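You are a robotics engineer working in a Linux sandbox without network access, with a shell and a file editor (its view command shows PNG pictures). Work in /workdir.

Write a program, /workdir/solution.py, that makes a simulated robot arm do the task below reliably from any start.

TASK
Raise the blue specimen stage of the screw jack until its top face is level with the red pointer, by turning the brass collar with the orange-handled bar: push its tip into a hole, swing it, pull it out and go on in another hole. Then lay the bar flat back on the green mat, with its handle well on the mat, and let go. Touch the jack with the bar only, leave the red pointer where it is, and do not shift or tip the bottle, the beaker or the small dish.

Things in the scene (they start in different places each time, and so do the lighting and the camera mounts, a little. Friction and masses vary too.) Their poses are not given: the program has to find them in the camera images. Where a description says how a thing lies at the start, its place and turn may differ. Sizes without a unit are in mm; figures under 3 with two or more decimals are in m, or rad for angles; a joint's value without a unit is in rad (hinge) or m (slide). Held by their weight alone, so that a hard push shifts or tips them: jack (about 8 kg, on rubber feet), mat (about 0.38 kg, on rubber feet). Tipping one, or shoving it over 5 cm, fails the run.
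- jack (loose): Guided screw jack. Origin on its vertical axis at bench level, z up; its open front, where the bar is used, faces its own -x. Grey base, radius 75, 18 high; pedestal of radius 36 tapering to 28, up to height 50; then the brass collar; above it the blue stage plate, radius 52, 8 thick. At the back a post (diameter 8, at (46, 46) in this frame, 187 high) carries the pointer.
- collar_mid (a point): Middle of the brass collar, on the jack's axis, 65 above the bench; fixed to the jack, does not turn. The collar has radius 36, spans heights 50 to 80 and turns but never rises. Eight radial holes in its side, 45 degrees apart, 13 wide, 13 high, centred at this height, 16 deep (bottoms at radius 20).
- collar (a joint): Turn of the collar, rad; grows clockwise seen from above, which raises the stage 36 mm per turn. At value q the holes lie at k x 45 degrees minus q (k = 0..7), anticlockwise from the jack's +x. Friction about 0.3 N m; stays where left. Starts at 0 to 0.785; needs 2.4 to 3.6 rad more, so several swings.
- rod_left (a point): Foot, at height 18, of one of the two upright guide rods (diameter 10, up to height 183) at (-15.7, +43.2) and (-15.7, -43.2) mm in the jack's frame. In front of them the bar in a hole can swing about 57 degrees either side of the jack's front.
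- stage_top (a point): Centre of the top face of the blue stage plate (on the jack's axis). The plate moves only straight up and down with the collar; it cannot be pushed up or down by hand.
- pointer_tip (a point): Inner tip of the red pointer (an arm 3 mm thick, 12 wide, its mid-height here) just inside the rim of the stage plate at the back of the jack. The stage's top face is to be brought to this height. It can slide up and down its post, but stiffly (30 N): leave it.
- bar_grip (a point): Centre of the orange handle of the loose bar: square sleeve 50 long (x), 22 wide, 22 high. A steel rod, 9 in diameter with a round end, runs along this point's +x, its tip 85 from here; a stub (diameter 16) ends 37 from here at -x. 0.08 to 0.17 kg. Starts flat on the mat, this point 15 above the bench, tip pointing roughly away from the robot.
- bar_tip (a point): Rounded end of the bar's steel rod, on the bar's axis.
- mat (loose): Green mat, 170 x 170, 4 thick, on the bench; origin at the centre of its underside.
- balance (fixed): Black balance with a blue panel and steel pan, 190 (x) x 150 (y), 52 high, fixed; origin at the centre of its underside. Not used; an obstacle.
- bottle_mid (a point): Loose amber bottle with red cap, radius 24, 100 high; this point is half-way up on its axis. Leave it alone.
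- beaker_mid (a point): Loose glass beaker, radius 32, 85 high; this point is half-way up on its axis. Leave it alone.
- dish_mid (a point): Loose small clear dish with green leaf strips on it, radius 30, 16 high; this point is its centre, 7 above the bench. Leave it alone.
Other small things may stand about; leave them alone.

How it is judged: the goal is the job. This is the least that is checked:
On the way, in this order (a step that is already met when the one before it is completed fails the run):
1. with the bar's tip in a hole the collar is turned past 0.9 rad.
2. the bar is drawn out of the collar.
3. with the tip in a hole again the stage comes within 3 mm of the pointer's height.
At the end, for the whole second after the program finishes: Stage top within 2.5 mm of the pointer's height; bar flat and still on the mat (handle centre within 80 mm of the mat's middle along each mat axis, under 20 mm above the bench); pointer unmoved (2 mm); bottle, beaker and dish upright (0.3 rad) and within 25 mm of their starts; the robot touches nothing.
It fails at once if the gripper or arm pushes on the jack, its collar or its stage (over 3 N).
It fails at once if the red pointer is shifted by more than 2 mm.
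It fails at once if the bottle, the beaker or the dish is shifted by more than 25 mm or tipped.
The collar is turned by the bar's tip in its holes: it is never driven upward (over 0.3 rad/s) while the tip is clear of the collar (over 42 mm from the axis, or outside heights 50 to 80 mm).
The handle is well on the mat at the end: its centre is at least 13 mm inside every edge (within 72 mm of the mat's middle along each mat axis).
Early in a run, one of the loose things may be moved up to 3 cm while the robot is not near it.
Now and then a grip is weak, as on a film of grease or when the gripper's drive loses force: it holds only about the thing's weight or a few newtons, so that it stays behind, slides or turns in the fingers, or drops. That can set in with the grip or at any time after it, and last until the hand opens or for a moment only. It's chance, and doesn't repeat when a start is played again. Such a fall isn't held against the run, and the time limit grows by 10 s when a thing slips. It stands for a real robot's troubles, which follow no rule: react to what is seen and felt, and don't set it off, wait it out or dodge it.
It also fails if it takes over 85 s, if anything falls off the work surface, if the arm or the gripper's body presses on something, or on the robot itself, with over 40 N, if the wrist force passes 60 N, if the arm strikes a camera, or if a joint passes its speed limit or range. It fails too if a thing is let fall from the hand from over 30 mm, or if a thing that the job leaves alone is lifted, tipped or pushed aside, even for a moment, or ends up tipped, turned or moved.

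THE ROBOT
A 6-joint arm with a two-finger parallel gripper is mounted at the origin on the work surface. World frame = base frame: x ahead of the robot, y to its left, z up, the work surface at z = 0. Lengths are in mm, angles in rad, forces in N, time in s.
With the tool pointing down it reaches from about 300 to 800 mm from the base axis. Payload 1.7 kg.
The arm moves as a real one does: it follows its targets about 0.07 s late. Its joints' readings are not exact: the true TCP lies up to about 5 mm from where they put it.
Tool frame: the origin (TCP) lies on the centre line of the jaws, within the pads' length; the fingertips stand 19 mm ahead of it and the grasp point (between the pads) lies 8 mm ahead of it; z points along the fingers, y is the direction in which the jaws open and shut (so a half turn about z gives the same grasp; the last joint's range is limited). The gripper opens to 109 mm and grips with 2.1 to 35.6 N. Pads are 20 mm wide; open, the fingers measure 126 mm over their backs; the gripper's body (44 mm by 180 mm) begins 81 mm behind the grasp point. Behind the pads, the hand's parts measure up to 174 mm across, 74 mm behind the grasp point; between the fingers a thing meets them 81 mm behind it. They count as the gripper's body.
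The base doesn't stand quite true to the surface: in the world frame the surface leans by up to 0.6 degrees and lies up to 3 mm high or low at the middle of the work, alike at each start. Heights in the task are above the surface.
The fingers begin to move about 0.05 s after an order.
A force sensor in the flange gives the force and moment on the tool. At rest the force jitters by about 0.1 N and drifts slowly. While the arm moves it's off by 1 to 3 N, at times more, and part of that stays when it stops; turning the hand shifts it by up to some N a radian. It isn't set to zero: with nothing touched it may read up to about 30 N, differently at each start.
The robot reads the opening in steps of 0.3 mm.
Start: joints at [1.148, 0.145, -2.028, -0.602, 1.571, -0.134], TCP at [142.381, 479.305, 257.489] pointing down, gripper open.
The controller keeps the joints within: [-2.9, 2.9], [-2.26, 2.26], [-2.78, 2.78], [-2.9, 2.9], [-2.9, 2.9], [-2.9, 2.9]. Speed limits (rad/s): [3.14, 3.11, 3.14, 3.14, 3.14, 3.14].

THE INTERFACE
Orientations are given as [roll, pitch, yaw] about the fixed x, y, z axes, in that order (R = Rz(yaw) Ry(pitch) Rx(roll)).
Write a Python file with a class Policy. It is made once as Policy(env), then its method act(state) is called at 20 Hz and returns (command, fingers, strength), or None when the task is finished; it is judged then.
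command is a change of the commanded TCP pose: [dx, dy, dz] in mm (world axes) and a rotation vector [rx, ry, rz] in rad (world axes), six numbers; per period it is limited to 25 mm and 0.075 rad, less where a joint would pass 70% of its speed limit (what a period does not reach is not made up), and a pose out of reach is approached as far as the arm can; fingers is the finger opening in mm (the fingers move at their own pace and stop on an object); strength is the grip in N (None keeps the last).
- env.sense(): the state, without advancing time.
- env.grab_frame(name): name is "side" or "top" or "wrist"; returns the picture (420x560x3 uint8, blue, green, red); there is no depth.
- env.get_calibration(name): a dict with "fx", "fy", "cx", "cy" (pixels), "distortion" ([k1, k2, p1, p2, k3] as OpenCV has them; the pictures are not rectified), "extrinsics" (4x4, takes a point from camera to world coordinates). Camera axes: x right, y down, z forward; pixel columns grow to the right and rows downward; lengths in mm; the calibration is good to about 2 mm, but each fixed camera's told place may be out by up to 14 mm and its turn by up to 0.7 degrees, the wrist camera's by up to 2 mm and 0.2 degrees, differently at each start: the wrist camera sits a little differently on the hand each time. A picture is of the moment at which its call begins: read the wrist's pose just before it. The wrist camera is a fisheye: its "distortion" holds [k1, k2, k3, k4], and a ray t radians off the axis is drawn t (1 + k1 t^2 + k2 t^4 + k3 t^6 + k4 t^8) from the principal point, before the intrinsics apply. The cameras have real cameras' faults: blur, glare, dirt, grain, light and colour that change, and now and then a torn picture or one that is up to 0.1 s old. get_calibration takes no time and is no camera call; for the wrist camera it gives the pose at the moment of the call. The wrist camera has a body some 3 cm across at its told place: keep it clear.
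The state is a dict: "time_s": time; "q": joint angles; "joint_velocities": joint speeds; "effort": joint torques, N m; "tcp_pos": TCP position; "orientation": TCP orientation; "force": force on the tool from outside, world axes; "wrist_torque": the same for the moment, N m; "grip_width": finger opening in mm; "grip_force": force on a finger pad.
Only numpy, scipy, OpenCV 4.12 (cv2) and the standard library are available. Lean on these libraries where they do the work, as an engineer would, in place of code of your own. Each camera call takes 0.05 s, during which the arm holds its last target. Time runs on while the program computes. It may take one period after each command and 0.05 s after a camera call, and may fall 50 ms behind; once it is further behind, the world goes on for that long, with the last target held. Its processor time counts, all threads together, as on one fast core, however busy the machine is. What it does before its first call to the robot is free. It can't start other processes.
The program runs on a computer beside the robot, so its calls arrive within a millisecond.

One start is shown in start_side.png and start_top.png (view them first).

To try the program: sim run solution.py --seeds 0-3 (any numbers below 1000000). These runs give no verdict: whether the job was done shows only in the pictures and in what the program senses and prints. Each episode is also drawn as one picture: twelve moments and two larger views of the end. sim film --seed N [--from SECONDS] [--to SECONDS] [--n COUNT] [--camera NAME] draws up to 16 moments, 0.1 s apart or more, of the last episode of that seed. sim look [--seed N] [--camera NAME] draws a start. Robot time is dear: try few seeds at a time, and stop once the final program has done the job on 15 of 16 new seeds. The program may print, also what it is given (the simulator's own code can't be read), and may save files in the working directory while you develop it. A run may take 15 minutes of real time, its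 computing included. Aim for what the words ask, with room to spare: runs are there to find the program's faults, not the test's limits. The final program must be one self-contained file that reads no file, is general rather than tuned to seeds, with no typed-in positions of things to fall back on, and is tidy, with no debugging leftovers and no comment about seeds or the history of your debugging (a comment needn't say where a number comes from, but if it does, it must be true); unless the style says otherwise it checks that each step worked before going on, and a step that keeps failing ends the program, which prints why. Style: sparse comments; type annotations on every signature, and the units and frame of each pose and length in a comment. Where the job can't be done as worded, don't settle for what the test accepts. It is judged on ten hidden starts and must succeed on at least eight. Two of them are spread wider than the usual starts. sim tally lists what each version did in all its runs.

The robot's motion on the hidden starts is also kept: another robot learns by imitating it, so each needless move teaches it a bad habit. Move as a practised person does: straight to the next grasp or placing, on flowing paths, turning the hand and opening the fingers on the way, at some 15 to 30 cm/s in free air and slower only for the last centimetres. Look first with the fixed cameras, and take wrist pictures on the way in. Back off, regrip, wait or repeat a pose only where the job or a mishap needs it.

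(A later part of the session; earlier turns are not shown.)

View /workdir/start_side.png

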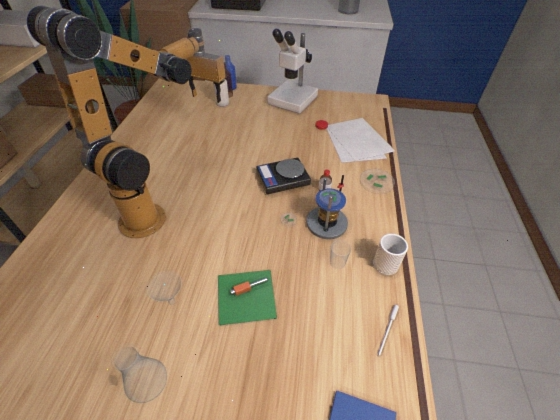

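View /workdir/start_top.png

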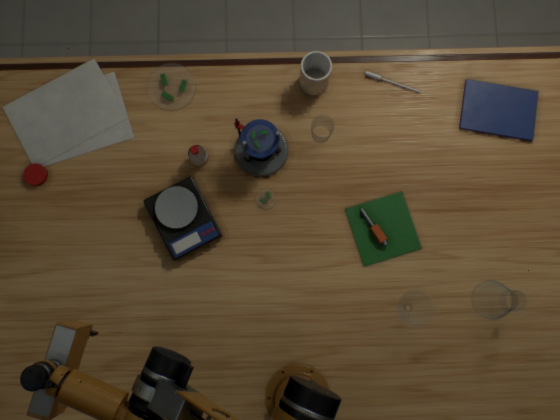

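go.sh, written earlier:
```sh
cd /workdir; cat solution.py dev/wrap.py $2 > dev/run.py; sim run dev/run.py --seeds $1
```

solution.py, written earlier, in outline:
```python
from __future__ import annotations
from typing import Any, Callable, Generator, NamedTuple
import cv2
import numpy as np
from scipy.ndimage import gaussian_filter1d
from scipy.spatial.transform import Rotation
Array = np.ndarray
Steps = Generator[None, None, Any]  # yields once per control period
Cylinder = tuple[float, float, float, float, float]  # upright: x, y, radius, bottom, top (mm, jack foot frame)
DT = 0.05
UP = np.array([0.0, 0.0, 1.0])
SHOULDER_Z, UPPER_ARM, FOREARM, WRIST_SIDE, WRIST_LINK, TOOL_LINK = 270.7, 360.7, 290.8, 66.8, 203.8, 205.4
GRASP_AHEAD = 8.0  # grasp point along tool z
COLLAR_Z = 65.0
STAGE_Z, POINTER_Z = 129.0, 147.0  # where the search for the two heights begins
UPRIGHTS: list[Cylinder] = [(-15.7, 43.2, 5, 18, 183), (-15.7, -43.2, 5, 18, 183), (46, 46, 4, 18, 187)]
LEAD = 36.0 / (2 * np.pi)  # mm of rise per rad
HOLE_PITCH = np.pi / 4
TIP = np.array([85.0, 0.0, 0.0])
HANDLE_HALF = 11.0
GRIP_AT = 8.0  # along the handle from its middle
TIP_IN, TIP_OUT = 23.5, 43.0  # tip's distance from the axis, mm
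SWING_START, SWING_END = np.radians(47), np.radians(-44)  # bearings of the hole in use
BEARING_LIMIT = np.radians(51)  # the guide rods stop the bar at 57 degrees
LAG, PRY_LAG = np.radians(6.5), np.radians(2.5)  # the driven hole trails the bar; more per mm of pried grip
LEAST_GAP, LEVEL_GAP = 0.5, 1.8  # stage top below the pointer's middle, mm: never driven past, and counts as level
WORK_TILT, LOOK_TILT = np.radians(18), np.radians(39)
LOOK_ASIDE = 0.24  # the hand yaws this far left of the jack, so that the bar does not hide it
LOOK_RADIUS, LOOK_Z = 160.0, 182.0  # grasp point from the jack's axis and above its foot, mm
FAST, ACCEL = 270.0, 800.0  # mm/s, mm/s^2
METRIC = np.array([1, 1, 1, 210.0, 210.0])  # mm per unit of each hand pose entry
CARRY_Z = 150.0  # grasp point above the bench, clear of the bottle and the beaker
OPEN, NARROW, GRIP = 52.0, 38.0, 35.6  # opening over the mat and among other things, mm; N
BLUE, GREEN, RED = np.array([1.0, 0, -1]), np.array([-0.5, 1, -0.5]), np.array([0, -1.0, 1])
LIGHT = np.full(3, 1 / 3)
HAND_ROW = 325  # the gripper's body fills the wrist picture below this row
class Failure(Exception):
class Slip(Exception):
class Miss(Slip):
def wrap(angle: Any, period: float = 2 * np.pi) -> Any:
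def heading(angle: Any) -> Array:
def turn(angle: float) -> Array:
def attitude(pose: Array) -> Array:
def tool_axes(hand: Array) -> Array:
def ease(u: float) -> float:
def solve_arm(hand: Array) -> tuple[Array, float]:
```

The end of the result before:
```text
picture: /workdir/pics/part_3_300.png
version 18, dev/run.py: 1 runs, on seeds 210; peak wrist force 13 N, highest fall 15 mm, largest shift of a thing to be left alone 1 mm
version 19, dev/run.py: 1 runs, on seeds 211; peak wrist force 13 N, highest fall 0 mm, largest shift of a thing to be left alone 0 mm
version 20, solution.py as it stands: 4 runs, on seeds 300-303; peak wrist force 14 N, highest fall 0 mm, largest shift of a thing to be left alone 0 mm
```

```bash
cd /workdir && sim run solution.py --seeds 304-309 2>&1 | cut -c1-220
```

```text
seed 304: ran (49.49 s, 0.49 s of it while the program computed)
  peaks (forces smoothed over 0.04 s; joint_speed as a share of its limit): {'wrist_N': 14.07, 'joint_speed': 0.62}
  printed:
    23.7 s: the bar has moved in the fingers
seed 305: ran (27.31 s, 0.61 s of it while the program computed)
  peaks (forces smoothed over 0.04 s; joint_speed as a share of its limit): {'wrist_N': 13.88, 'joint_speed': 0.47}
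  printed:
    6.3 s: the grip is 19 N at 22 mm
seed 306: ran (23.09 s, 0.54 s of it while the program computed)
  peaks (forces smoothed over 0.04 s; joint_speed as a share of its limit): {'wrist_N': 14.39, 'joint_speed': 0.48}
seed 307: ran (25.16 s, 0.81 s of it while the program computed)
  peaks (forces smoothed over 0.04 s; joint_speed as a share of its limit): {'wrist_N': 14.8, 'joint_speed': 0.46}
seed 308: ran (23.1 s)
  peaks (forces smoothed over 0.04 s; joint_speed as a share of its limit): {'wrist_N': 13.89, 'joint_speed': 0.58}
seed 309: ran (26.2 s)
  peaks (forces smoothed over 0.04 s; joint_speed as a share of its limit): {'wrist_N': 14.48, 'joint_speed': 0.6}
seed 304 drawn, picture: /workdir/pics/film_42_304.png
seed 305 drawn, picture: /workdir/pics/film_42_305.png
seed 306 drawn, picture: /workdir/pics/film_42_306.png
seed 307 drawn, picture: /workdir/pics/film_42_307.png
seed 308 drawn, picture: /workdir/pics/film_42_308.png
seed 309 drawn, picture: /workdir/pics/film_42_309.png
6 run
```

View /workdir/pics/film_42_304.png

```bash
cd /workdir && sim film --seed 304 --from 17 --to 32 --n 16 --camera wrist; sim tally | tail -1
```

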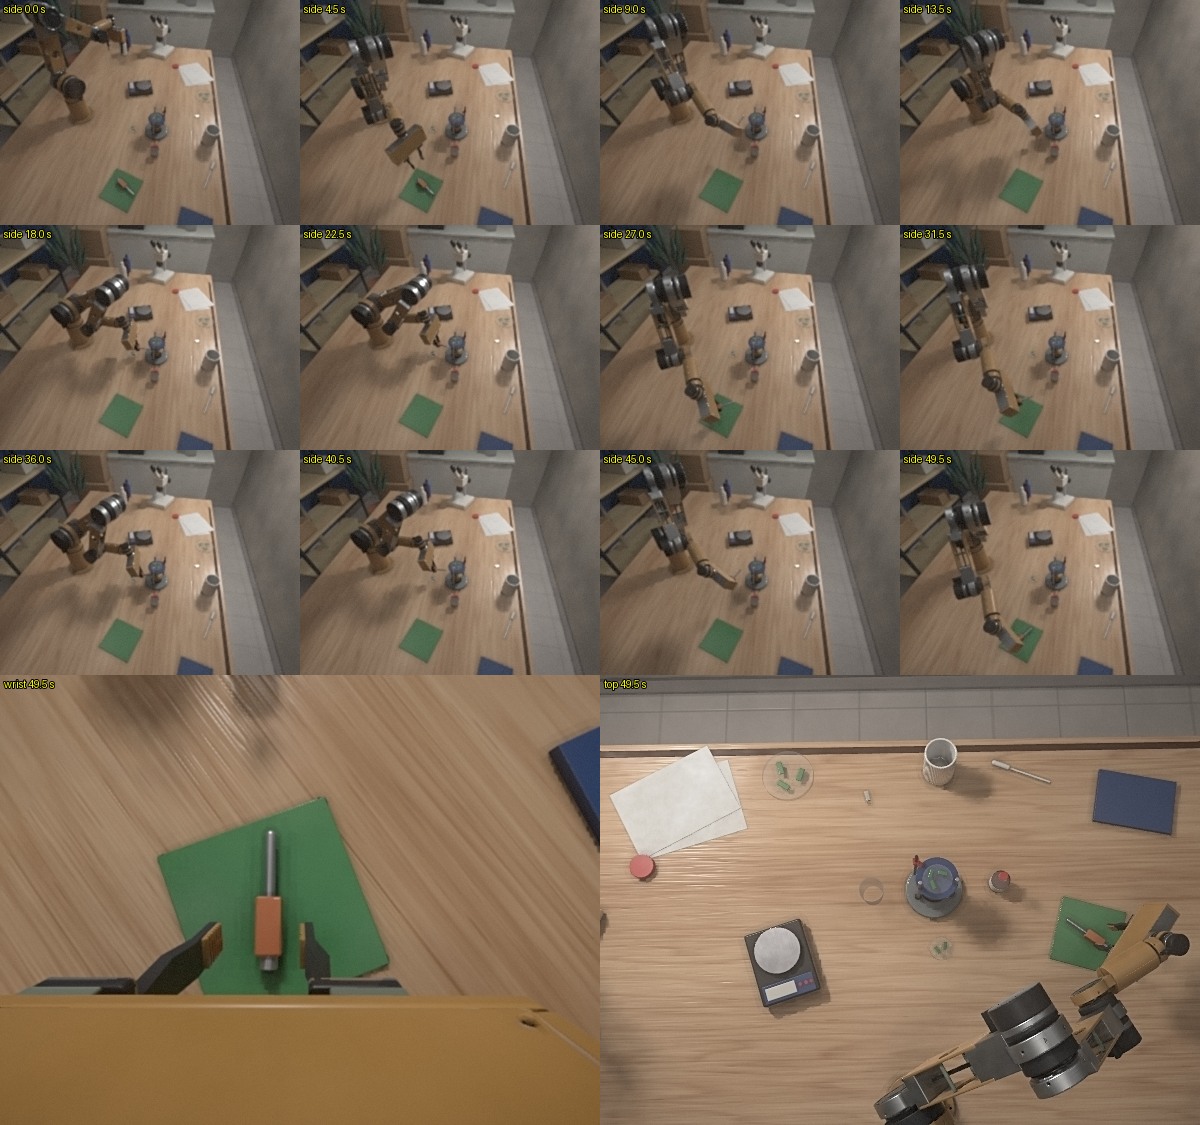

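```text
picture: /workdir/pics/part_4_304.png
version 20, solution.py as it stands: 10 runs, on seeds 300-309; peak wrist force 15 N, highest fall 0 mm, largest shift of a thing to be left alone 0 mm
```

View /workdir/pics/part_4_304.png

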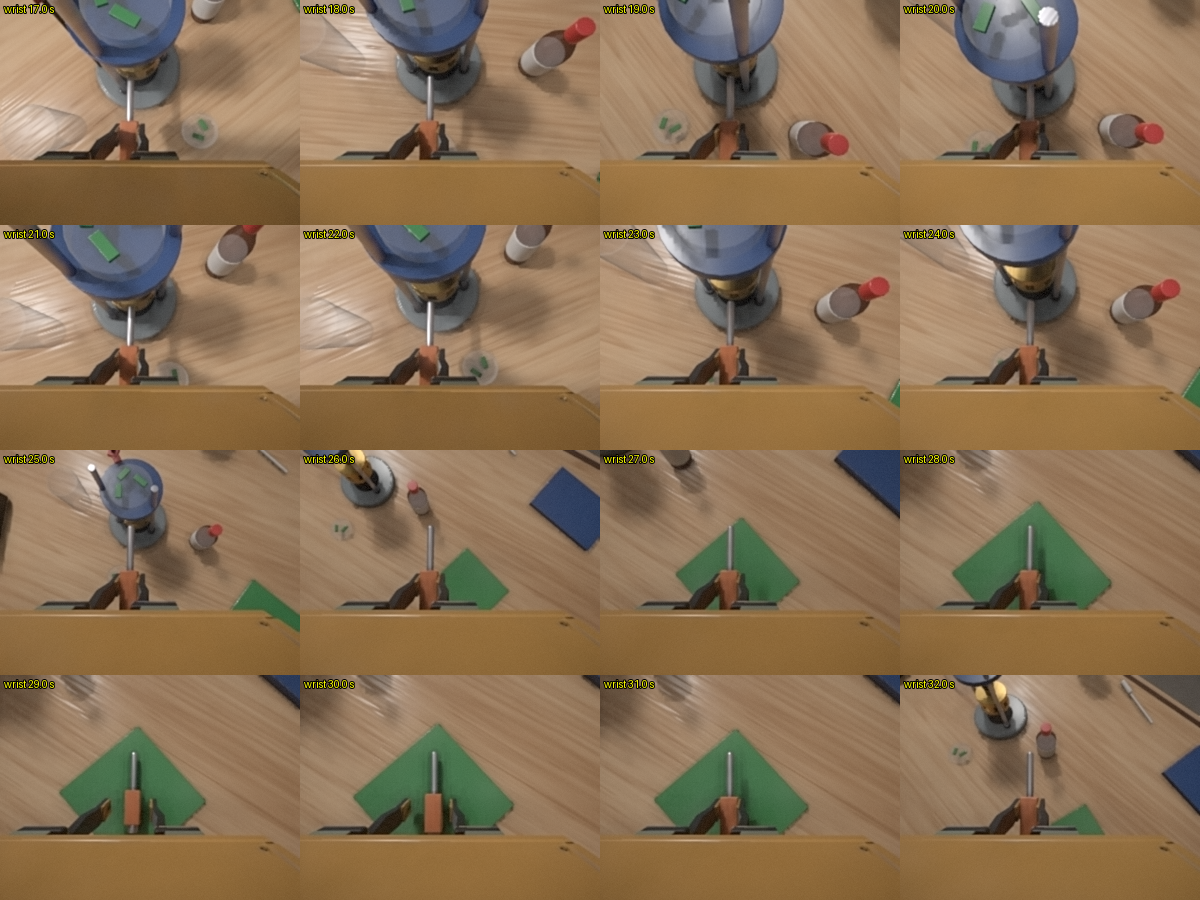

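```bash
cd /workdir && sim film --seed 304 --from 33 --to 46 --n 16 --camera wrist; bash dev/go.sh 304 2>&1 | cut -c1-200; cat dev/held2.py; cat dev/show.py
```

```text
picture: /workdir/pics/part_5_304.png
seed 304: ran (42.55 s)
  peaks (forces smoothed over 0.04 s; joint_speed as a share of its limit): {'wrist_N': 13.79, 'joint_speed': 0.61}
  printed:
      0.0-  5.8 pick_up bar [ 419.8 -424.2    3.    -0.2    0.   -32.2] mat [ 417.8 -445.5   -8. ] held [-7.8 -0.  -7.5] tilt 18 None
      5.8- 11.4 look_at_jack at 71 jack [539.9 -44.7  56.6   0.    0.    5.1 129.2 148.6] gap 19.36 hole 36
    13.9 s: the bar has moved in the fingers
     13.9- 14.4 recover 
     14.4- 19.0 look_at_jack at 69 jack [540.9 -43.7  55.7   0.    0.    4.4 128.6 148.1] gap 19.47 hole 36
     20.7- 20.8 take_aim 37.0->37.0 jack [542.6 -47.2  57.8] held [-9.6  1.1 -7.5  0.   0.  -0.1]
     20.8- 21.4 insert 37.0 -> 37.0 lift -1.0
     21.4- 23.9 swing 37.0 -> -44.0 lift -0.3 ((-44.0), False, 21.9)
     25.8- 25.9 take_aim 46.0->43.0 jack [542.2 -46.9  57.5] held [-7.9  1.4 -7.5  0.   0.  -0. ]
     25.9- 26.5 insert 43.0 -> 43.0 lift -0.3
     26.5- 28.9 swing 43.0 -> -28.3 lift -0.4 ((-28.3), False, 21.9)
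    30.6 s: the bar has moved in the fingers
     30.6- 31.1 recover 
     31.1- 32.1 look_at_jack at 25 jack [543.8 -45.5  56.9   0.    0.    5.1 143.2 146.4] gap 3.20 hole 11
     33.6- 33.8 take_aim 11.0->11.0 jack [543.7 -48.4  57.4] held [-7.5  1.1 -7.5  0.   0.  -0.1]
     33.8- 34.4 insert 11.0 -> 11.0 lift -0.4
     34.4- 36.1 swing 11.0 -> -16.0 lift -0.4 ((-9.9), True, 21.9)
     36.1- 37.6 look_at_jack at 35 jack [543.9 -44.2  54.4   0.    0.    5.2 146.5 148.1] gap 1.53 hole 36
     37.6- 41.1 lay_down 
     41.1- 41.2 rests_on_mat bar [ 407.9 -455.5    5.1    0.    -0.    53.2] mat [ 416.3 -442.6   -5.9] held [-7.5  1.1 -7.5] tilt 18 True
    data/r_1799220538_542.pkl
seed 304 drawn, picture: /workdir/pics/film_43_304.png
1 run
import sys,pickle,glob; sys.path.insert(0,'.')
from solution import *
S=[]
for f in sorted(glob.glob('data/r_*'))[4:]:
    log,im,fits=pickle.load(open(f,'rb'))
    for k,(n,tag,st,c,i) in enumerate(im):
        if tag in('take_aim','swing') : S.append((st,[l for l in log if l['time_s']<=st['time_s']][-1],Shot(i,c,True)))
for dp,dx in [(0,0),(.05,0),(-.05,0),(.1,0),(-.1,0),(.17,0),(-.17,0),(.35,0),(-.35,0),(.7,0),(-.7,0),(0,5),(0,-5),(0,12),(0,-12),(0,20),(0,-20)]:
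    R=[]
    for st,l,sh in S:
        P=Policy(None); P.state=st; P.sent=l['cmd']; P.tilt=l['tilt']+dp; P.held=l['held']*[1,1,1,0,0,1]+[dx,0,0,0,0,0]
        import solution; solution.GRIP_AT=8-dx
        h=P.see_held_bar(sh)
        if h is not None: R.append(((h[:3]+attitude(h)@TIP)@tool_axes(np.r_[0,0,0,0,P.tilt])-(l['held'][:3]+TIP)@tool_axes(np.r_[0,0,0,0,l['tilt']])))
    print(dp,dx,'passed %d/%d'%(len(R),len(S)),'tip err rms',np.sqrt(np.mean(np.square(R),0)).round(1) if R else '')
import pickle,sys,cv2,numpy as np
log,im=pickle.load(open(sys.argv[1],'rb'))[:2]
I=[]
for k,(n,tag,st,c,i) in enumerate(im):
    if n!='wrist': continue
    i=i.copy(); cv2.putText(i,f'{k} {tag} {st["time_s"]:.1f}',(5,410),0,.7,(255,255,255),2); I.append(i)
I=I[-int(sys.argv[3]):] if len(sys.argv)>3 else I
while len(I)%4: I.append(I[0]*0)
cv2.imwrite(sys.argv[2],np.vstack([np.hstack(I[i:i+4]) for i in range(0,len(I),4)]))
```

```bash
cd /workdir && python3 - <<'E'
import pickle,numpy as np
np.set_printoptions(precision=2,suppress=True,linewidth=220)
log,im,fits=pickle.load(open('data/r_1799220538_542.pkl','rb'))
for k,n,g,p,h,s in fits:
    if n=='held_outline': print(k,im[k][1],'%.1f'%im[k][2]['time_s'],'HELD',(p-g)[[0,1,2,4,5]],h,{a:round(b,2) for a,b in s.items()})
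    if n=='jack_outline' and im[k][1]=='look_at_jack': print(k,'%.1f'%im[k][2]['time_s'],'   JACK',p[[0,1,2,5,6,7]],round(p[7]-p[6],2),h,round(s.get('pointer',0),2),im[k][2]['orientation'])
E
python3 dev/show.py data/r_1799220538_542.pkl z.png; python3 -c "
import cv2;i=cv2.imread('z.png');print(i.shape);cv2.imwrite('z.png',i[420:420*5])"
```

View /workdir/z.png

```text
4 look_at_jack 8.1 HELD [-0.3  -1.79 -0.03 -0.    0.  ] {'handle': 19, 'rod': 18, 'tip': 5} {'handle': np.float64(1.0), 'rod': np.float64(0.53), 'tip': np.float64(0.56)}
4 8.1    JACK [543.49 -40.9   52.95   0.11 130.01 149.4 ] 19.4 {'stage': 31, 'pointer': 17, 'base': 25, 'collar': 8, 'pedestal': 18, 'upright0': 16, 'upright1': 45, 'upright2': 0} 0.59 [ 3.14 -0.64  0.92]
5 8.3    JACK [542.92 -43.16  54.3    0.09 129.96 148.78] 18.82 {'stage': 36, 'pointer': 18, 'base': 22, 'collar': 18, 'pedestal': 25, 'upright0': 20, 'upright1': 52, 'upright2': 2} 0.53 [ 3.14 -0.66  1.03]
6 8.4    JACK [542.87 -43.6   54.5    0.09 130.26 148.2 ] 17.94 {'stage': 23, 'pointer': 14, 'base': 15, 'collar': 19, 'pedestal': 23, 'upright0': 21, 'upright1': 51, 'upright2': 3} 0.41 [ 3.13 -0.67  1.09]
7 8.8    JACK [542.46 -44.66  56.38   0.08 128.83 147.12] 18.29 {'stage': 24, 'pointer': 15, 'base': 20, 'collar': 20, 'pedestal': 24, 'upright0': 20, 'upright1': 52, 'upright2': 8} 0.44 [ 3.14 -0.68  1.14]
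8 8.9    JACK [542.23 -45.    57.32   0.08 128.19 146.39] 18.2 {'stage': 26, 'pointer': 16, 'base': 20, 'collar': 20, 'pedestal': 24, 'upright0': 19, 'upright1': 41, 'upright2': 9} 0.47 [ 3.14 -0.68  1.13]
9 9.9    JACK [541.44 -43.94  55.36   0.07 129.4  148.04] 18.63 {'stage': 31, 'pointer': 18, 'base': 24, 'collar': 19, 'pedestal': 25, 'upright0': 21, 'upright1': 36, 'upright2': 16} 0.53 [-3.14 -0.73  1.48]
10 10.4    JACK [541.44 -43.36  54.9    0.07 129.32 148.31] 19.0 {'stage': 35, 'pointer': 17, 'base': 10, 'collar': 20, 'pedestal': 26, 'upright0': 21, 'upright1': 34, 'upright2': 14} 0.49 [-3.14 -0.73  1.43]
11 11.4    JACK [539.88 -44.68  56.6    0.07 128.36 147.7 ] 19.33 {'stage': 57, 'pointer': 31, 'base': 20, 'collar': 17, 'pedestal': 25, 'upright0': 23, 'upright1': 27, 'upright2': 15} 0.86 [ 3.14 -0.73  1.78]
14 take_aim 13.4 HELD [-1.31  0.34  0.1  -0.06 -0.  ] {'handle': 2, 'rod': 32, 'tip': 9} {'handle': np.float64(0.33), 'rod': np.float64(0.94), 'tip': np.float64(1.0)}
15 take_aim 13.6 HELD [-1.21  0.42  0.09 -0.05 -0.  ] {'handle': 1, 'rod': 32, 'tip': 8} {'handle': np.float64(0.17), 'rod': np.float64(0.94), 'tip': np.float64(0.89)}
16 take_aim 13.8 HELD [-1.29  0.34  0.09 -0.05 -0.  ] {'handle': 2, 'rod': 32, 'tip': 9} {'handle': np.float64(0.33), 'rod': np.float64(0.94), 'tip': np.float64(1.0)}
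17 recover 14.4 HELD [-1.91 -0.27  0.1  -0.05 -0.  ] {'handle': 3, 'rod': 31, 'tip': 5} {'handle': np.float64(0.5), 'rod': np.float64(0.91), 'tip': np.float64(0.56)}
18 look_at_jack 15.1 HELD [-0.26 -1.62 -0.02  0.01  0.  ] {'handle': 5, 'rod': 18, 'tip': 5} {'handle': np.float64(0.83), 'rod': np.float64(0.53), 'tip': np.float64(0.56)}
18 15.1    JACK [542.92 -45.37  58.29   0.09 128.14 148.55] 20.41 {'stage': 31, 'pointer': 0, 'base': 28, 'collar': 18, 'pedestal': 20, 'upright0': 7, 'upright1': 36, 'upright2': 0} 0.0 [ 3.14 -0.56  0.87]
19 15.2    JACK [542.66 -45.09  57.5    0.78 127.61 148.16] 20.55 {'stage': 23, 'pointer': 5, 'base': 22, 'collar': 18, 'pedestal': 24, 'upright0': 17, 'upright1': 1, 'upright2': 0} 0.16 [ 3.13 -0.61  0.9 ]
20 15.4    JACK [543.3  -44.8   56.18   0.09 128.58 148.41] 19.83 {'stage': 28, 'pointer': 19, 'base': 21, 'collar': 18, 'pedestal': 20, 'upright0': 21, 'upright1': 41, 'upright2': 2} 0.56 [ 3.14 -0.66  0.93]
21 15.8    JACK [543.74 -44.67  54.99   0.08 128.81 147.56] 18.75 {'stage': 34, 'pointer': 18, 'base': 22, 'collar': 18, 'pedestal': 19, 'upright0': 23, 'upright1': 39, 'upright2': 8} 0.51 [ 3.13 -0.68  0.94]
22 16.0    JACK [543.49 -44.5   54.99   0.08 129.12 147.86] 18.74 {'stage': 30, 'pointer': 19, 'base': 21, 'collar': 18, 'pedestal': 19, 'upright0': 22, 'upright1': 43, 'upright2': 7} 0.54 [ 3.14 -0.68  0.94]
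23 17.0    JACK [ 496.96 -168.79   64.29    0.4   124.86  136.12] 11.26 {'stage': 10, 'pointer': 8, 'base': 0, 'collar': 0, 'pedestal': 0, 'upright0': 7, 'upright1': 2, 'upright2': 15} 0.24 [ 3.14 -0.73  1.28]
24 17.5    JACK [542.34 -44.1   56.09   0.07 128.56 147.12] 18.56 {'stage': 29, 'pointer': 17, 'base': 15, 'collar': 20, 'pedestal': 26, 'upright0': 19, 'upright1': 44, 'upright2': 15} 0.5 [-3.14 -0.73  1.23]
25 18.5    JACK [540.85 -43.72  54.97   0.07 129.5  148.44] 18.94 {'stage': 37, 'pointer': 17, 'base': 22, 'collar': 20, 'pedestal': 25, 'upright0': 22, 'upright1': 34, 'upright2': 17} 0.49 [ 3.14 -0.73  1.59]
26 19.0    JACK [540.86 -43.7   55.74   0.07 128.72 147.82] 19.1 {'stage': 36, 'pointer': 21, 'base': 9, 'collar': 18, 'pedestal': 25, 'upright0': 23, 'upright1': 32, 'upright2': 16} 0.6 [-3.14 -0.74  1.53]
29 take_aim 20.8 HELD [-2.04 -0.38  0.1  -0.06 -0.  ] {'handle': 5, 'rod': 33, 'tip': 4} {'handle': np.float64(0.83), 'rod': np.float64(0.97), 'tip': np.float64(0.44)}
30 swing 23.9 HELD [ 1.47 -1.17  0.06 -0.03 -0.  ] {'handle': 5, 'rod': 28, 'tip': 5} {'handle': np.float64(0.83), 'rod': np.float64(0.82), 'tip': np.float64(0.56)}
31 take_aim 25.9 HELD [ 0.89  1.54  0.03  0.   -0.  ] {'handle': 19, 'rod': 34, 'tip': 5} {'handle': np.float64(1.0), 'rod': np.float64(1.0), 'tip': np.float64(0.56)}
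32 swing 28.9 HELD [ 0.06 -0.44  0.07 -0.03 -0.  ] {'handle': 4, 'rod': 32, 'tip': 6} {'handle': np.float64(0.67), 'rod': np.float64(0.94), 'tip': np.float64(0.67)}
33 take_aim 30.1 HELD [ 0.3  -0.29  0.05 -0.02 -0.  ] {'handle': 1, 'rod': 26, 'tip': 9} {'handle': np.float64(0.17), 'rod': np.float64(0.76), 'tip': np.float64(1.0)}
34 take_aim 30.3 HELD [ 0.09 -0.42  0.08 -0.03 -0.  ] {'handle': 0, 'rod': 25, 'tip': 9} {'handle': np.float64(0.0), 'rod': np.float64(0.74), 'tip': np.float64(1.0)}
35 take_aim 30.4 HELD [ 0.19 -0.33  0.05 -0.02 -0.  ] {'handle': 1, 'rod': 26, 'tip': 9} {'handle': np.float64(0.17), 'rod': np.float64(0.76), 'tip': np.float64(1.0)}
36 recover 31.1 HELD [ 0.39 -0.01  0.06 -0.02 -0.  ] {'handle': 3, 'rod': 31, 'tip': 9} {'handle': np.float64(0.5), 'rod': np.float64(0.91), 'tip': np.float64(1.0)}
37 look_at_jack 31.8 HELD [-0.9  -0.82  0.03 -0.01 -0.  ] {'handle': 6, 'rod': 30, 'tip': 2} {'handle': np.float64(1.0), 'rod': np.float64(0.88), 'tip': np.float64(0.22)}
37 31.8    JACK [543.72 -44.69  65.58   0.09 141.57 148.11] 6.55 {'stage': 23, 'pointer': 0, 'base': 25, 'collar': 22, 'pedestal': 23, 'upright0': 10, 'upright1': 52, 'upright2': 0} 0.0 [-3.14 -0.57  0.63]
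38 31.9    JACK [543.63 -45.41  57.16   0.09 143.02 145.81] 2.79 {'stage': 39, 'pointer': 16, 'base': 25, 'collar': 21, 'pedestal': 23, 'upright0': 22, 'upright1': 56, 'upright2': 0} 0.7 [ 3.13 -0.61  0.68]
39 32.1    JACK [543.82 -45.46  56.91   0.09 143.33 146.94] 3.61 {'stage': 35, 'pointer': 28, 'base': 23, 'collar': 20, 'pedestal': 23, 'upright0': 17, 'upright1': 55, 'upright2': 2} 0.82 [-3.14 -0.66  0.73]
42 take_aim 33.8 HELD [ 0.38 -0.13  0.02 -0.   -0.  ] {'handle': 3, 'rod': 24, 'tip': 6} {'handle': np.float64(0.5), 'rod': np.float64(0.71), 'tip': np.float64(0.67)}
43 swing 36.1 HELD [-0.16 -0.39  0.03 -0.02 -0.  ] {'handle': 3, 'rod': 25, 'tip': 4} {'handle': np.float64(0.5), 'rod': np.float64(0.74), 'tip': np.float64(0.44)}
44 look_at_jack 37.3 HELD [-1.26 -1.29  0.06 -0.02 -0.  ] {'handle': 6, 'rod': 29, 'tip': 2} {'handle': np.float64(1.0), 'rod': np.float64(0.85), 'tip': np.float64(0.22)}
44 37.3    JACK [543.3  -45.8   57.95   0.09 145.26 146.99] 1.74 {'stage': 37, 'pointer': 16, 'base': 25, 'collar': 22, 'pedestal': 22, 'upright0': 13, 'upright1': 53, 'upright2': 0} 0.8 [-3.14 -0.6   0.72]
45 37.5    JACK [543.79 -44.57  55.09   0.1  146.53 148.05] 1.53 {'stage': 38, 'pointer': 23, 'base': 20, 'collar': 19, 'pedestal': 21, 'upright0': 15, 'upright1': 46, 'upright2': 0} 0.68 [-3.13 -0.64  0.84]
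46 37.6    JACK [543.9  -44.21  54.36   0.09 147.43 148.37] 0.94 {'stage': 32, 'pointer': 22, 'base': 19, 'collar': 18, 'pedestal': 20, 'upright0': 14, 'upright1': 37, 'upright2': 6} 0.65 [ 3.13 -0.67  0.91]
(5040, 2240, 3)
```

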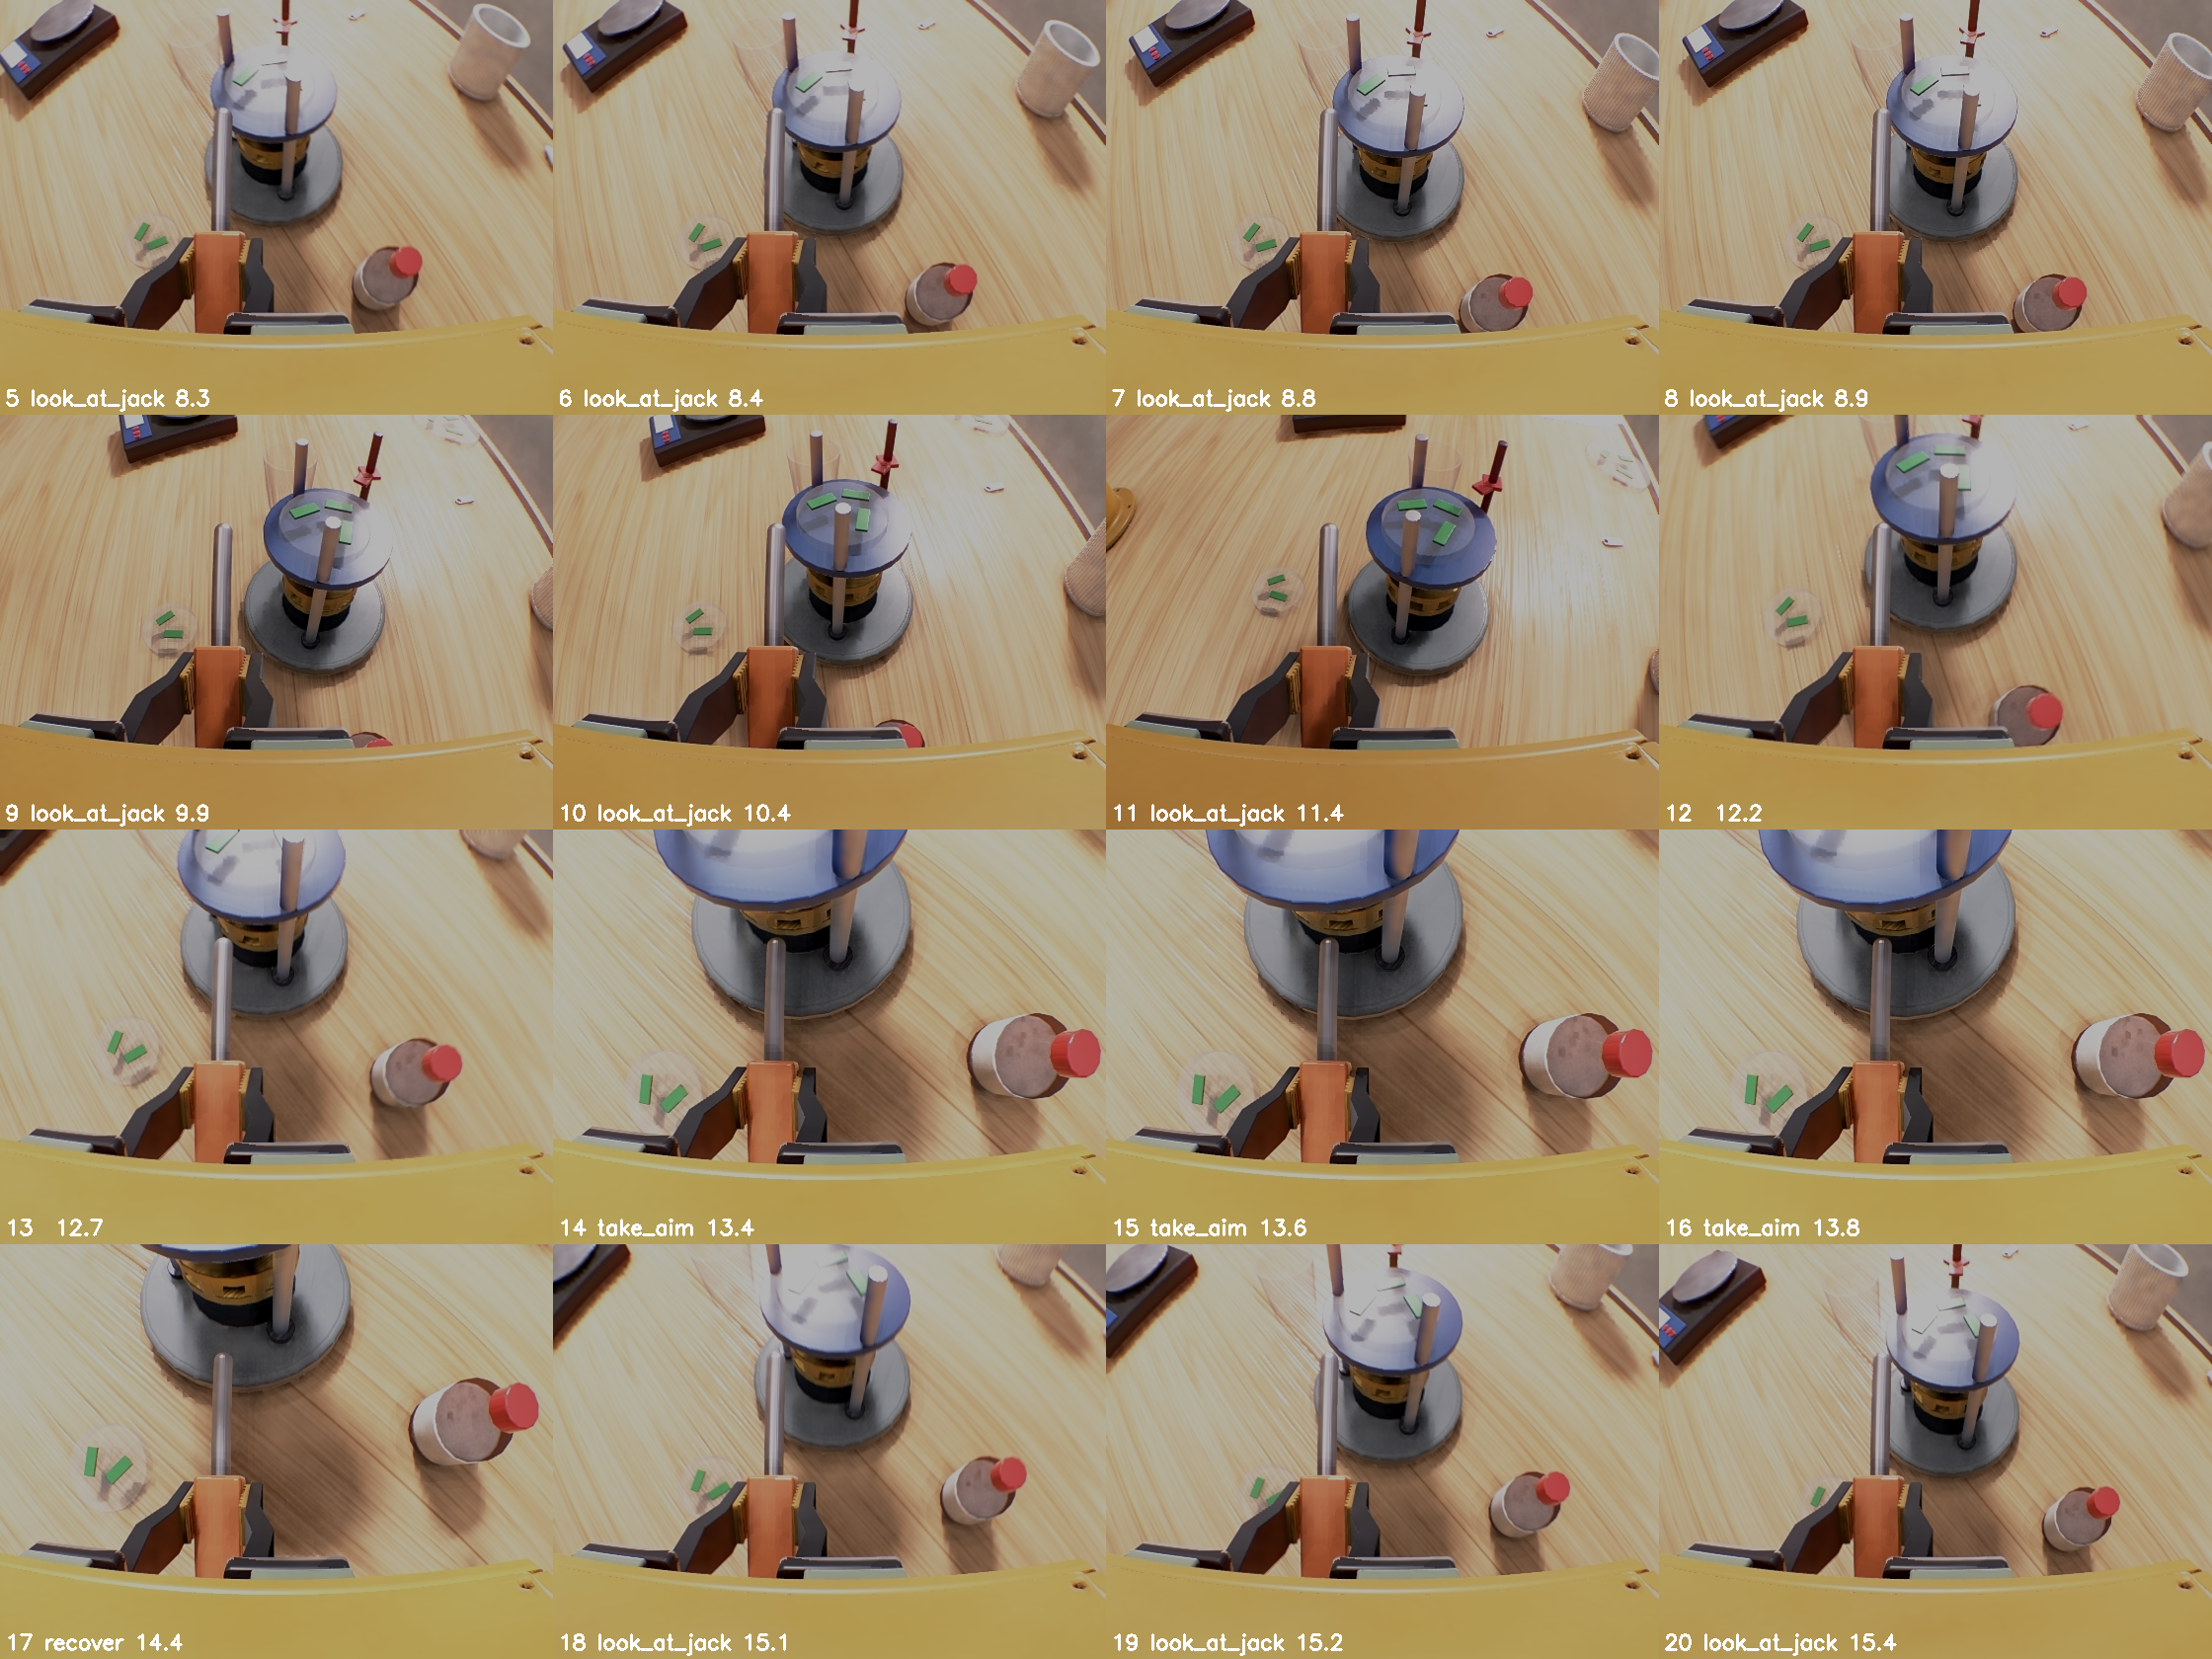

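```bash
cd /workdir && cp solution.py dev/v20.py && ls data/r_* | wc -l && cat > dev/near.py <<'E'
import sys,pickle,glob; sys.path.insert(0,'.')
import solution as S
from solution import *
np.set_printoptions(precision=2,suppress=True,linewidth=220)
def split(pose,eye):
    e=jack_outline(pose,eye)
    if 'pointer' in e:
        p=e['pointer']; n=p.points[:,2]<pose[7]-COLLAR_Z
        e['pointer']=Edge(p.points[n],p.tangents[n],RED,7)
    return e
for f in sorted(glob.glob('data/r_*'))[4:]:
    log,im,fits=pickle.load(open(f,'rb')); rows=[]; last=-9
    for k,n,g,p,h,s in fits:
        if n=='jack_outline' and im[k][1]=='look_at_jack' and h.get('pointer',0)>=10 and h['stage']>=20:
            sh=Shot(im[k][4],im[k][3],True)
            a=fit_outline(sh,jack_outline,g,[15, 15, 10, 0.012, 0.012, 0.15, 4, 4], [9, 5, 2.5]); b=fit_outline(sh,split,g,[15, 15, 10, 0.012, 0.012, 0.15, 4, 4], [9, 5, 2.5])
            rows.append('%s%.1f/%.1f(%.0f,%d,%.0f)'%('| ' if im[k][2]['time_s']-last>2 else '',a.pose[7]-a.pose[6],b.pose[7]-b.pose[6],100*a.share['pointer'],b.hits['pointer'],100*b.share['pointer'])); last=im[k][2]['time_s']
    print(f[-14:-4],' '.join(rows))
E
python3 dev/near.py
```

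```bash
cd /workdir && python3 dev/held2.py; python3 - <<'E'
import pickle,cv2,numpy as np
log,im,fits=pickle.load(open('data/r_1799220538_542.pkl','rb'))
import sys; sys.path.insert(0,'.')
from solution import *
T=[]
for k,n,g,p,h,s in fits:
    if n=='jack_outline' and k in(5,7,9,11,21,38,39,46):
        sh=Shot(im[k][4],im[k][3],True); A=attitude(p); e=jack_outline(p,(sh.eye-p[:3])@A)
        px=sh.project(p[:3]+e['pointer'].points@A.T); c=px.mean(0).astype(int); c[1]=max(c[1],30)
        t=cv2.resize(im[k][4][c[1]-30:c[1]+30,c[0]-30:c[0]+30],None,fx=7,fy=7,interpolation=cv2.INTER_CUBIC)
        for q in np.vstack([px,sh.project(p[:3]+e['stage'].points@A.T)]): cv2.circle(t,tuple(((q-c+30.5)*7).astype(int)),2,(0,255,0),-1)
        T.append(t)
cv2.imwrite('z.png',np.vstack([np.hstack(T[:4]),np.hstack(T[4:])]))
E
```

View /workdir/z.png

```text
25
217552_487 | 17.4/17.3(97,16,89) 17.9/17.9(86,15,83) 17.9/17.9(94,23,92) | 1.8/2.2(94,24,96) 0.2/0.3(100,25,100) 0.7/0.5(97,24,96)
217603_511 | 17.2/17.3(77,19,76) 16.2/16.5(88,22,88) 15.7/15.7(97,24,96) 15.8/16.0(97,24,96) | 1.0/1.2(91,23,92) 0.7/1.1(89,23,92) 0.8/0.7(100,25,100)
217691_668 | 17.8/18.3(100,11,85) 17.8/17.6(100,13,100) | 1.1/0.9(100,15,79) 0.8/0.9(100,19,100) 0.6/0.6(100,19,100)
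217841_651 | 19.4/19.5(69,23,92) 18.7/18.8(89,25,100) 18.7/18.9(100,20,100) | 0.8/1.9(77,20,80) 1.9/2.1(85,21,84) 2.2/2.2(97,22,88) | 1.8/2.5(89,23,92) 0.8/1.4(97,25,100) 0.8/1.0(89,20,80) | 0.4/1.6(77,22,88) 0.6/0.9(94,22,88) 0.4/0.7(97,25,100) | 1.1/1.8(94,24,96) 0.2/0.3(91,22,88) 0.6/0.5(94,23,92)
218045_649 | 16.0/16.2(74,17,89) 15.4/15.4(97,19,100) | 1.3/1.3(100,19,100) 0.7/0.4(100,19,100) 1.2/1.2(100,19,100)
218046_661 | 19.7/19.4(94,13,100) 19.0/18.6(100,13,100) | 1.5/1.4(100,15,94) 1.6/1.2(100,19,100) 1.4/1.0(100,19,100)
218093_510 | 17.6/17.5(69,18,72) 16.2/16.5(88,22,88) 15.6/15.6(94,24,96) 15.9/15.9(94,23,92) | 1.0/1.2(94,24,96) 0.2/0.4(100,25,100) 0.6/1.0(100,25,100)
218162_629 | 17.1/17.2(100,19,100) 16.5/16.5(97,13,100) | 12.1/11.9(100,13,100) 11.6/11.5(100,13,100) | 1.8/1.8(100,10,100) 1.9/1.8(100,19,100) 1.4/1.3(100,19,100)
218221_639 | 12.7/13.2(100,25,100) 14.2/14.4(100,25,100) 15.0/15.2(97,25,100) 15.1/15.3(100,25,100) | 1.6/2.0(91,25,100) -1.6/-1.1(97,25,100) 1.6/1.9(100,25,100)
218270_617 | 17.3/18.0(61,13,76) 17.7/17.8(88,15,100) 17.7/17.9(100,14,100)
218823_664 | 18.2/18.7(74,16,84) 17.8/17.9(100,19,100) 17.7/17.8(82,19,100) | 17.8/18.0(94,18,95) 17.8/18.0(97,18,95) | 1.6/1.7(92,19,100) 1.1/1.0(97,13,100) 0.9/0.9(100,19,100)
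218915_667 | 15.0/14.6(68,14,82) 14.8/14.8(100,19,100) 14.8/14.7(100,19,100) | 11.0/10.9(97,19,100) 10.9/10.8(100,19,100) | 1.0/0.9(100,19,100) 0.7/0.6(100,19,100) 0.9/0.6(100,19,100)
219254_646 | 16.9/17.1(65,12,92) 17.2/17.0(97,19,100) 16.7/16.4(100,19,100) | 2.0/1.9(100,16,100) 0.8/0.6(100,19,100) 1.5/1.4(100,19,100)
219255_659 | 18.7/18.6(100,19,100) 18.4/18.3(100,13,100) | 1.8/1.7(93,11,85) 1.4/1.3(100,19,100) 1.6/1.4(100,19,100)
219256_635 | 17.6/17.4(94,17,89) 17.2/17.0(94,16,84) | 1.0/0.5(100,19,100) 0.2/-0.3(100,19,100) 1.2/0.8(97,18,95)
219257_641 | 19.8/19.8(94,25,100) 19.0/19.0(92,25,100) 19.0/18.7(100,25,100) | 1.7/2.2(68,10,67) 0.9/0.9(100,18,95) 1.5/1.3(97,17,100)
219293_653 | 17.8/17.8(100,19,100) 17.3/17.3(100,19,100) | 0.9/0.9(100,19,100) 0.4/0.3(100,19,100) 0.9/0.7(100,19,100)
219293_664 | 19.4/19.6(100,19,100) 19.0/19.2(100,19,100) | 0.8/0.7(100,19,100) 0.6/0.5(94,19,100) 0.9/0.7(97,19,100)
220085_582 | 19.6/19.0(100,23,92) 19.4/19.1(100,25,100) 19.6/19.0(100,25,100) | 13.2/13.3(94,25,100) 14.3/13.8(92,24,96) 14.1/13.7(97,25,100) | 1.7/0.6(96,7,100) 1.0/0.5(96,14,100) 1.1/0.9(89,17,100)
220217_594 | 19.7/20.1(97,24,96) 18.6/18.8(97,25,100) 18.4/18.1(100,25,100) | 13.4/13.6(100,25,100) 13.4/13.5(94,25,100) 13.3/13.1(100,25,100) | 1.5/2.3(97,24,100) 1.0/1.2(100,25,100) 0.9/0.9(100,25,100)
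220538_542 | 19.4/18.4(59,15,79) 18.8/19.0(53,18,95) 17.9/18.0(41,14,74) 18.3/18.3(44,15,79) 18.2/18.3(47,15,79) 18.6/18.7(53,14,74) 19.0/19.0(49,13,68) 19.3/19.3(86,15,79) | 19.8/19.9(56,12,92) 18.8/18.9(51,9,69) 18.7/18.9(54,10,77) 18.6/18.7(50,14,74) 18.9/19.0(49,13,68) 19.1/19.2(60,14,74) | 2.8/2.8(70,9,53) 3.6/2.8(82,12,63) | 1.7/1.7(80,11,73) 1.5/1.6(68,12,63) 0.9/1.0(65,12,63)
```

```text
0 0 passed 91/100 tip err rms [0.5 1.  0.2]
0.05 0 passed 92/100 tip err rms [1.3 1.3 3.7]
-0.05 0 passed 87/100 tip err rms [1.1 0.9 3.7]
0.1 0 passed 66/100 tip err rms [2.9 1.4 7.2]
-0.1 0 passed 84/100 tip err rms [1.7 1.  7.4]
0.17 0 passed 17/100 tip err rms [ 5.8  3.5 11.7]
-0.17 0 passed 60/100 tip err rms [ 2.   1.2 12.7]
0.35 0 passed 93/100 tip err rms [14.7  2.5 22.5]
-0.35 0 passed 74/100 tip err rms [ 1.7  2.3 26. ]
0.7 0 passed 78/100 tip err rms [35.4  3.6 39.8]
-0.7 0 passed 4/100 tip err rms [ 6.6  2.1 50.3]
0 5 passed 69/100 tip err rms [0.8 1.  0.2]
0 -5 passed 93/100 tip err rms [0.7 1.  0.2]
0 12 passed 4/100 tip err rms [15.4  0.5  5. ]
0 -12 passed 7/100 tip err rms [12.2  0.9  3.7]
0 20 passed 33/100 tip err rms [18.5  1.6  6. ]
0 -20 passed 19/100 tip err rms [17.4  1.2  5.5]
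```

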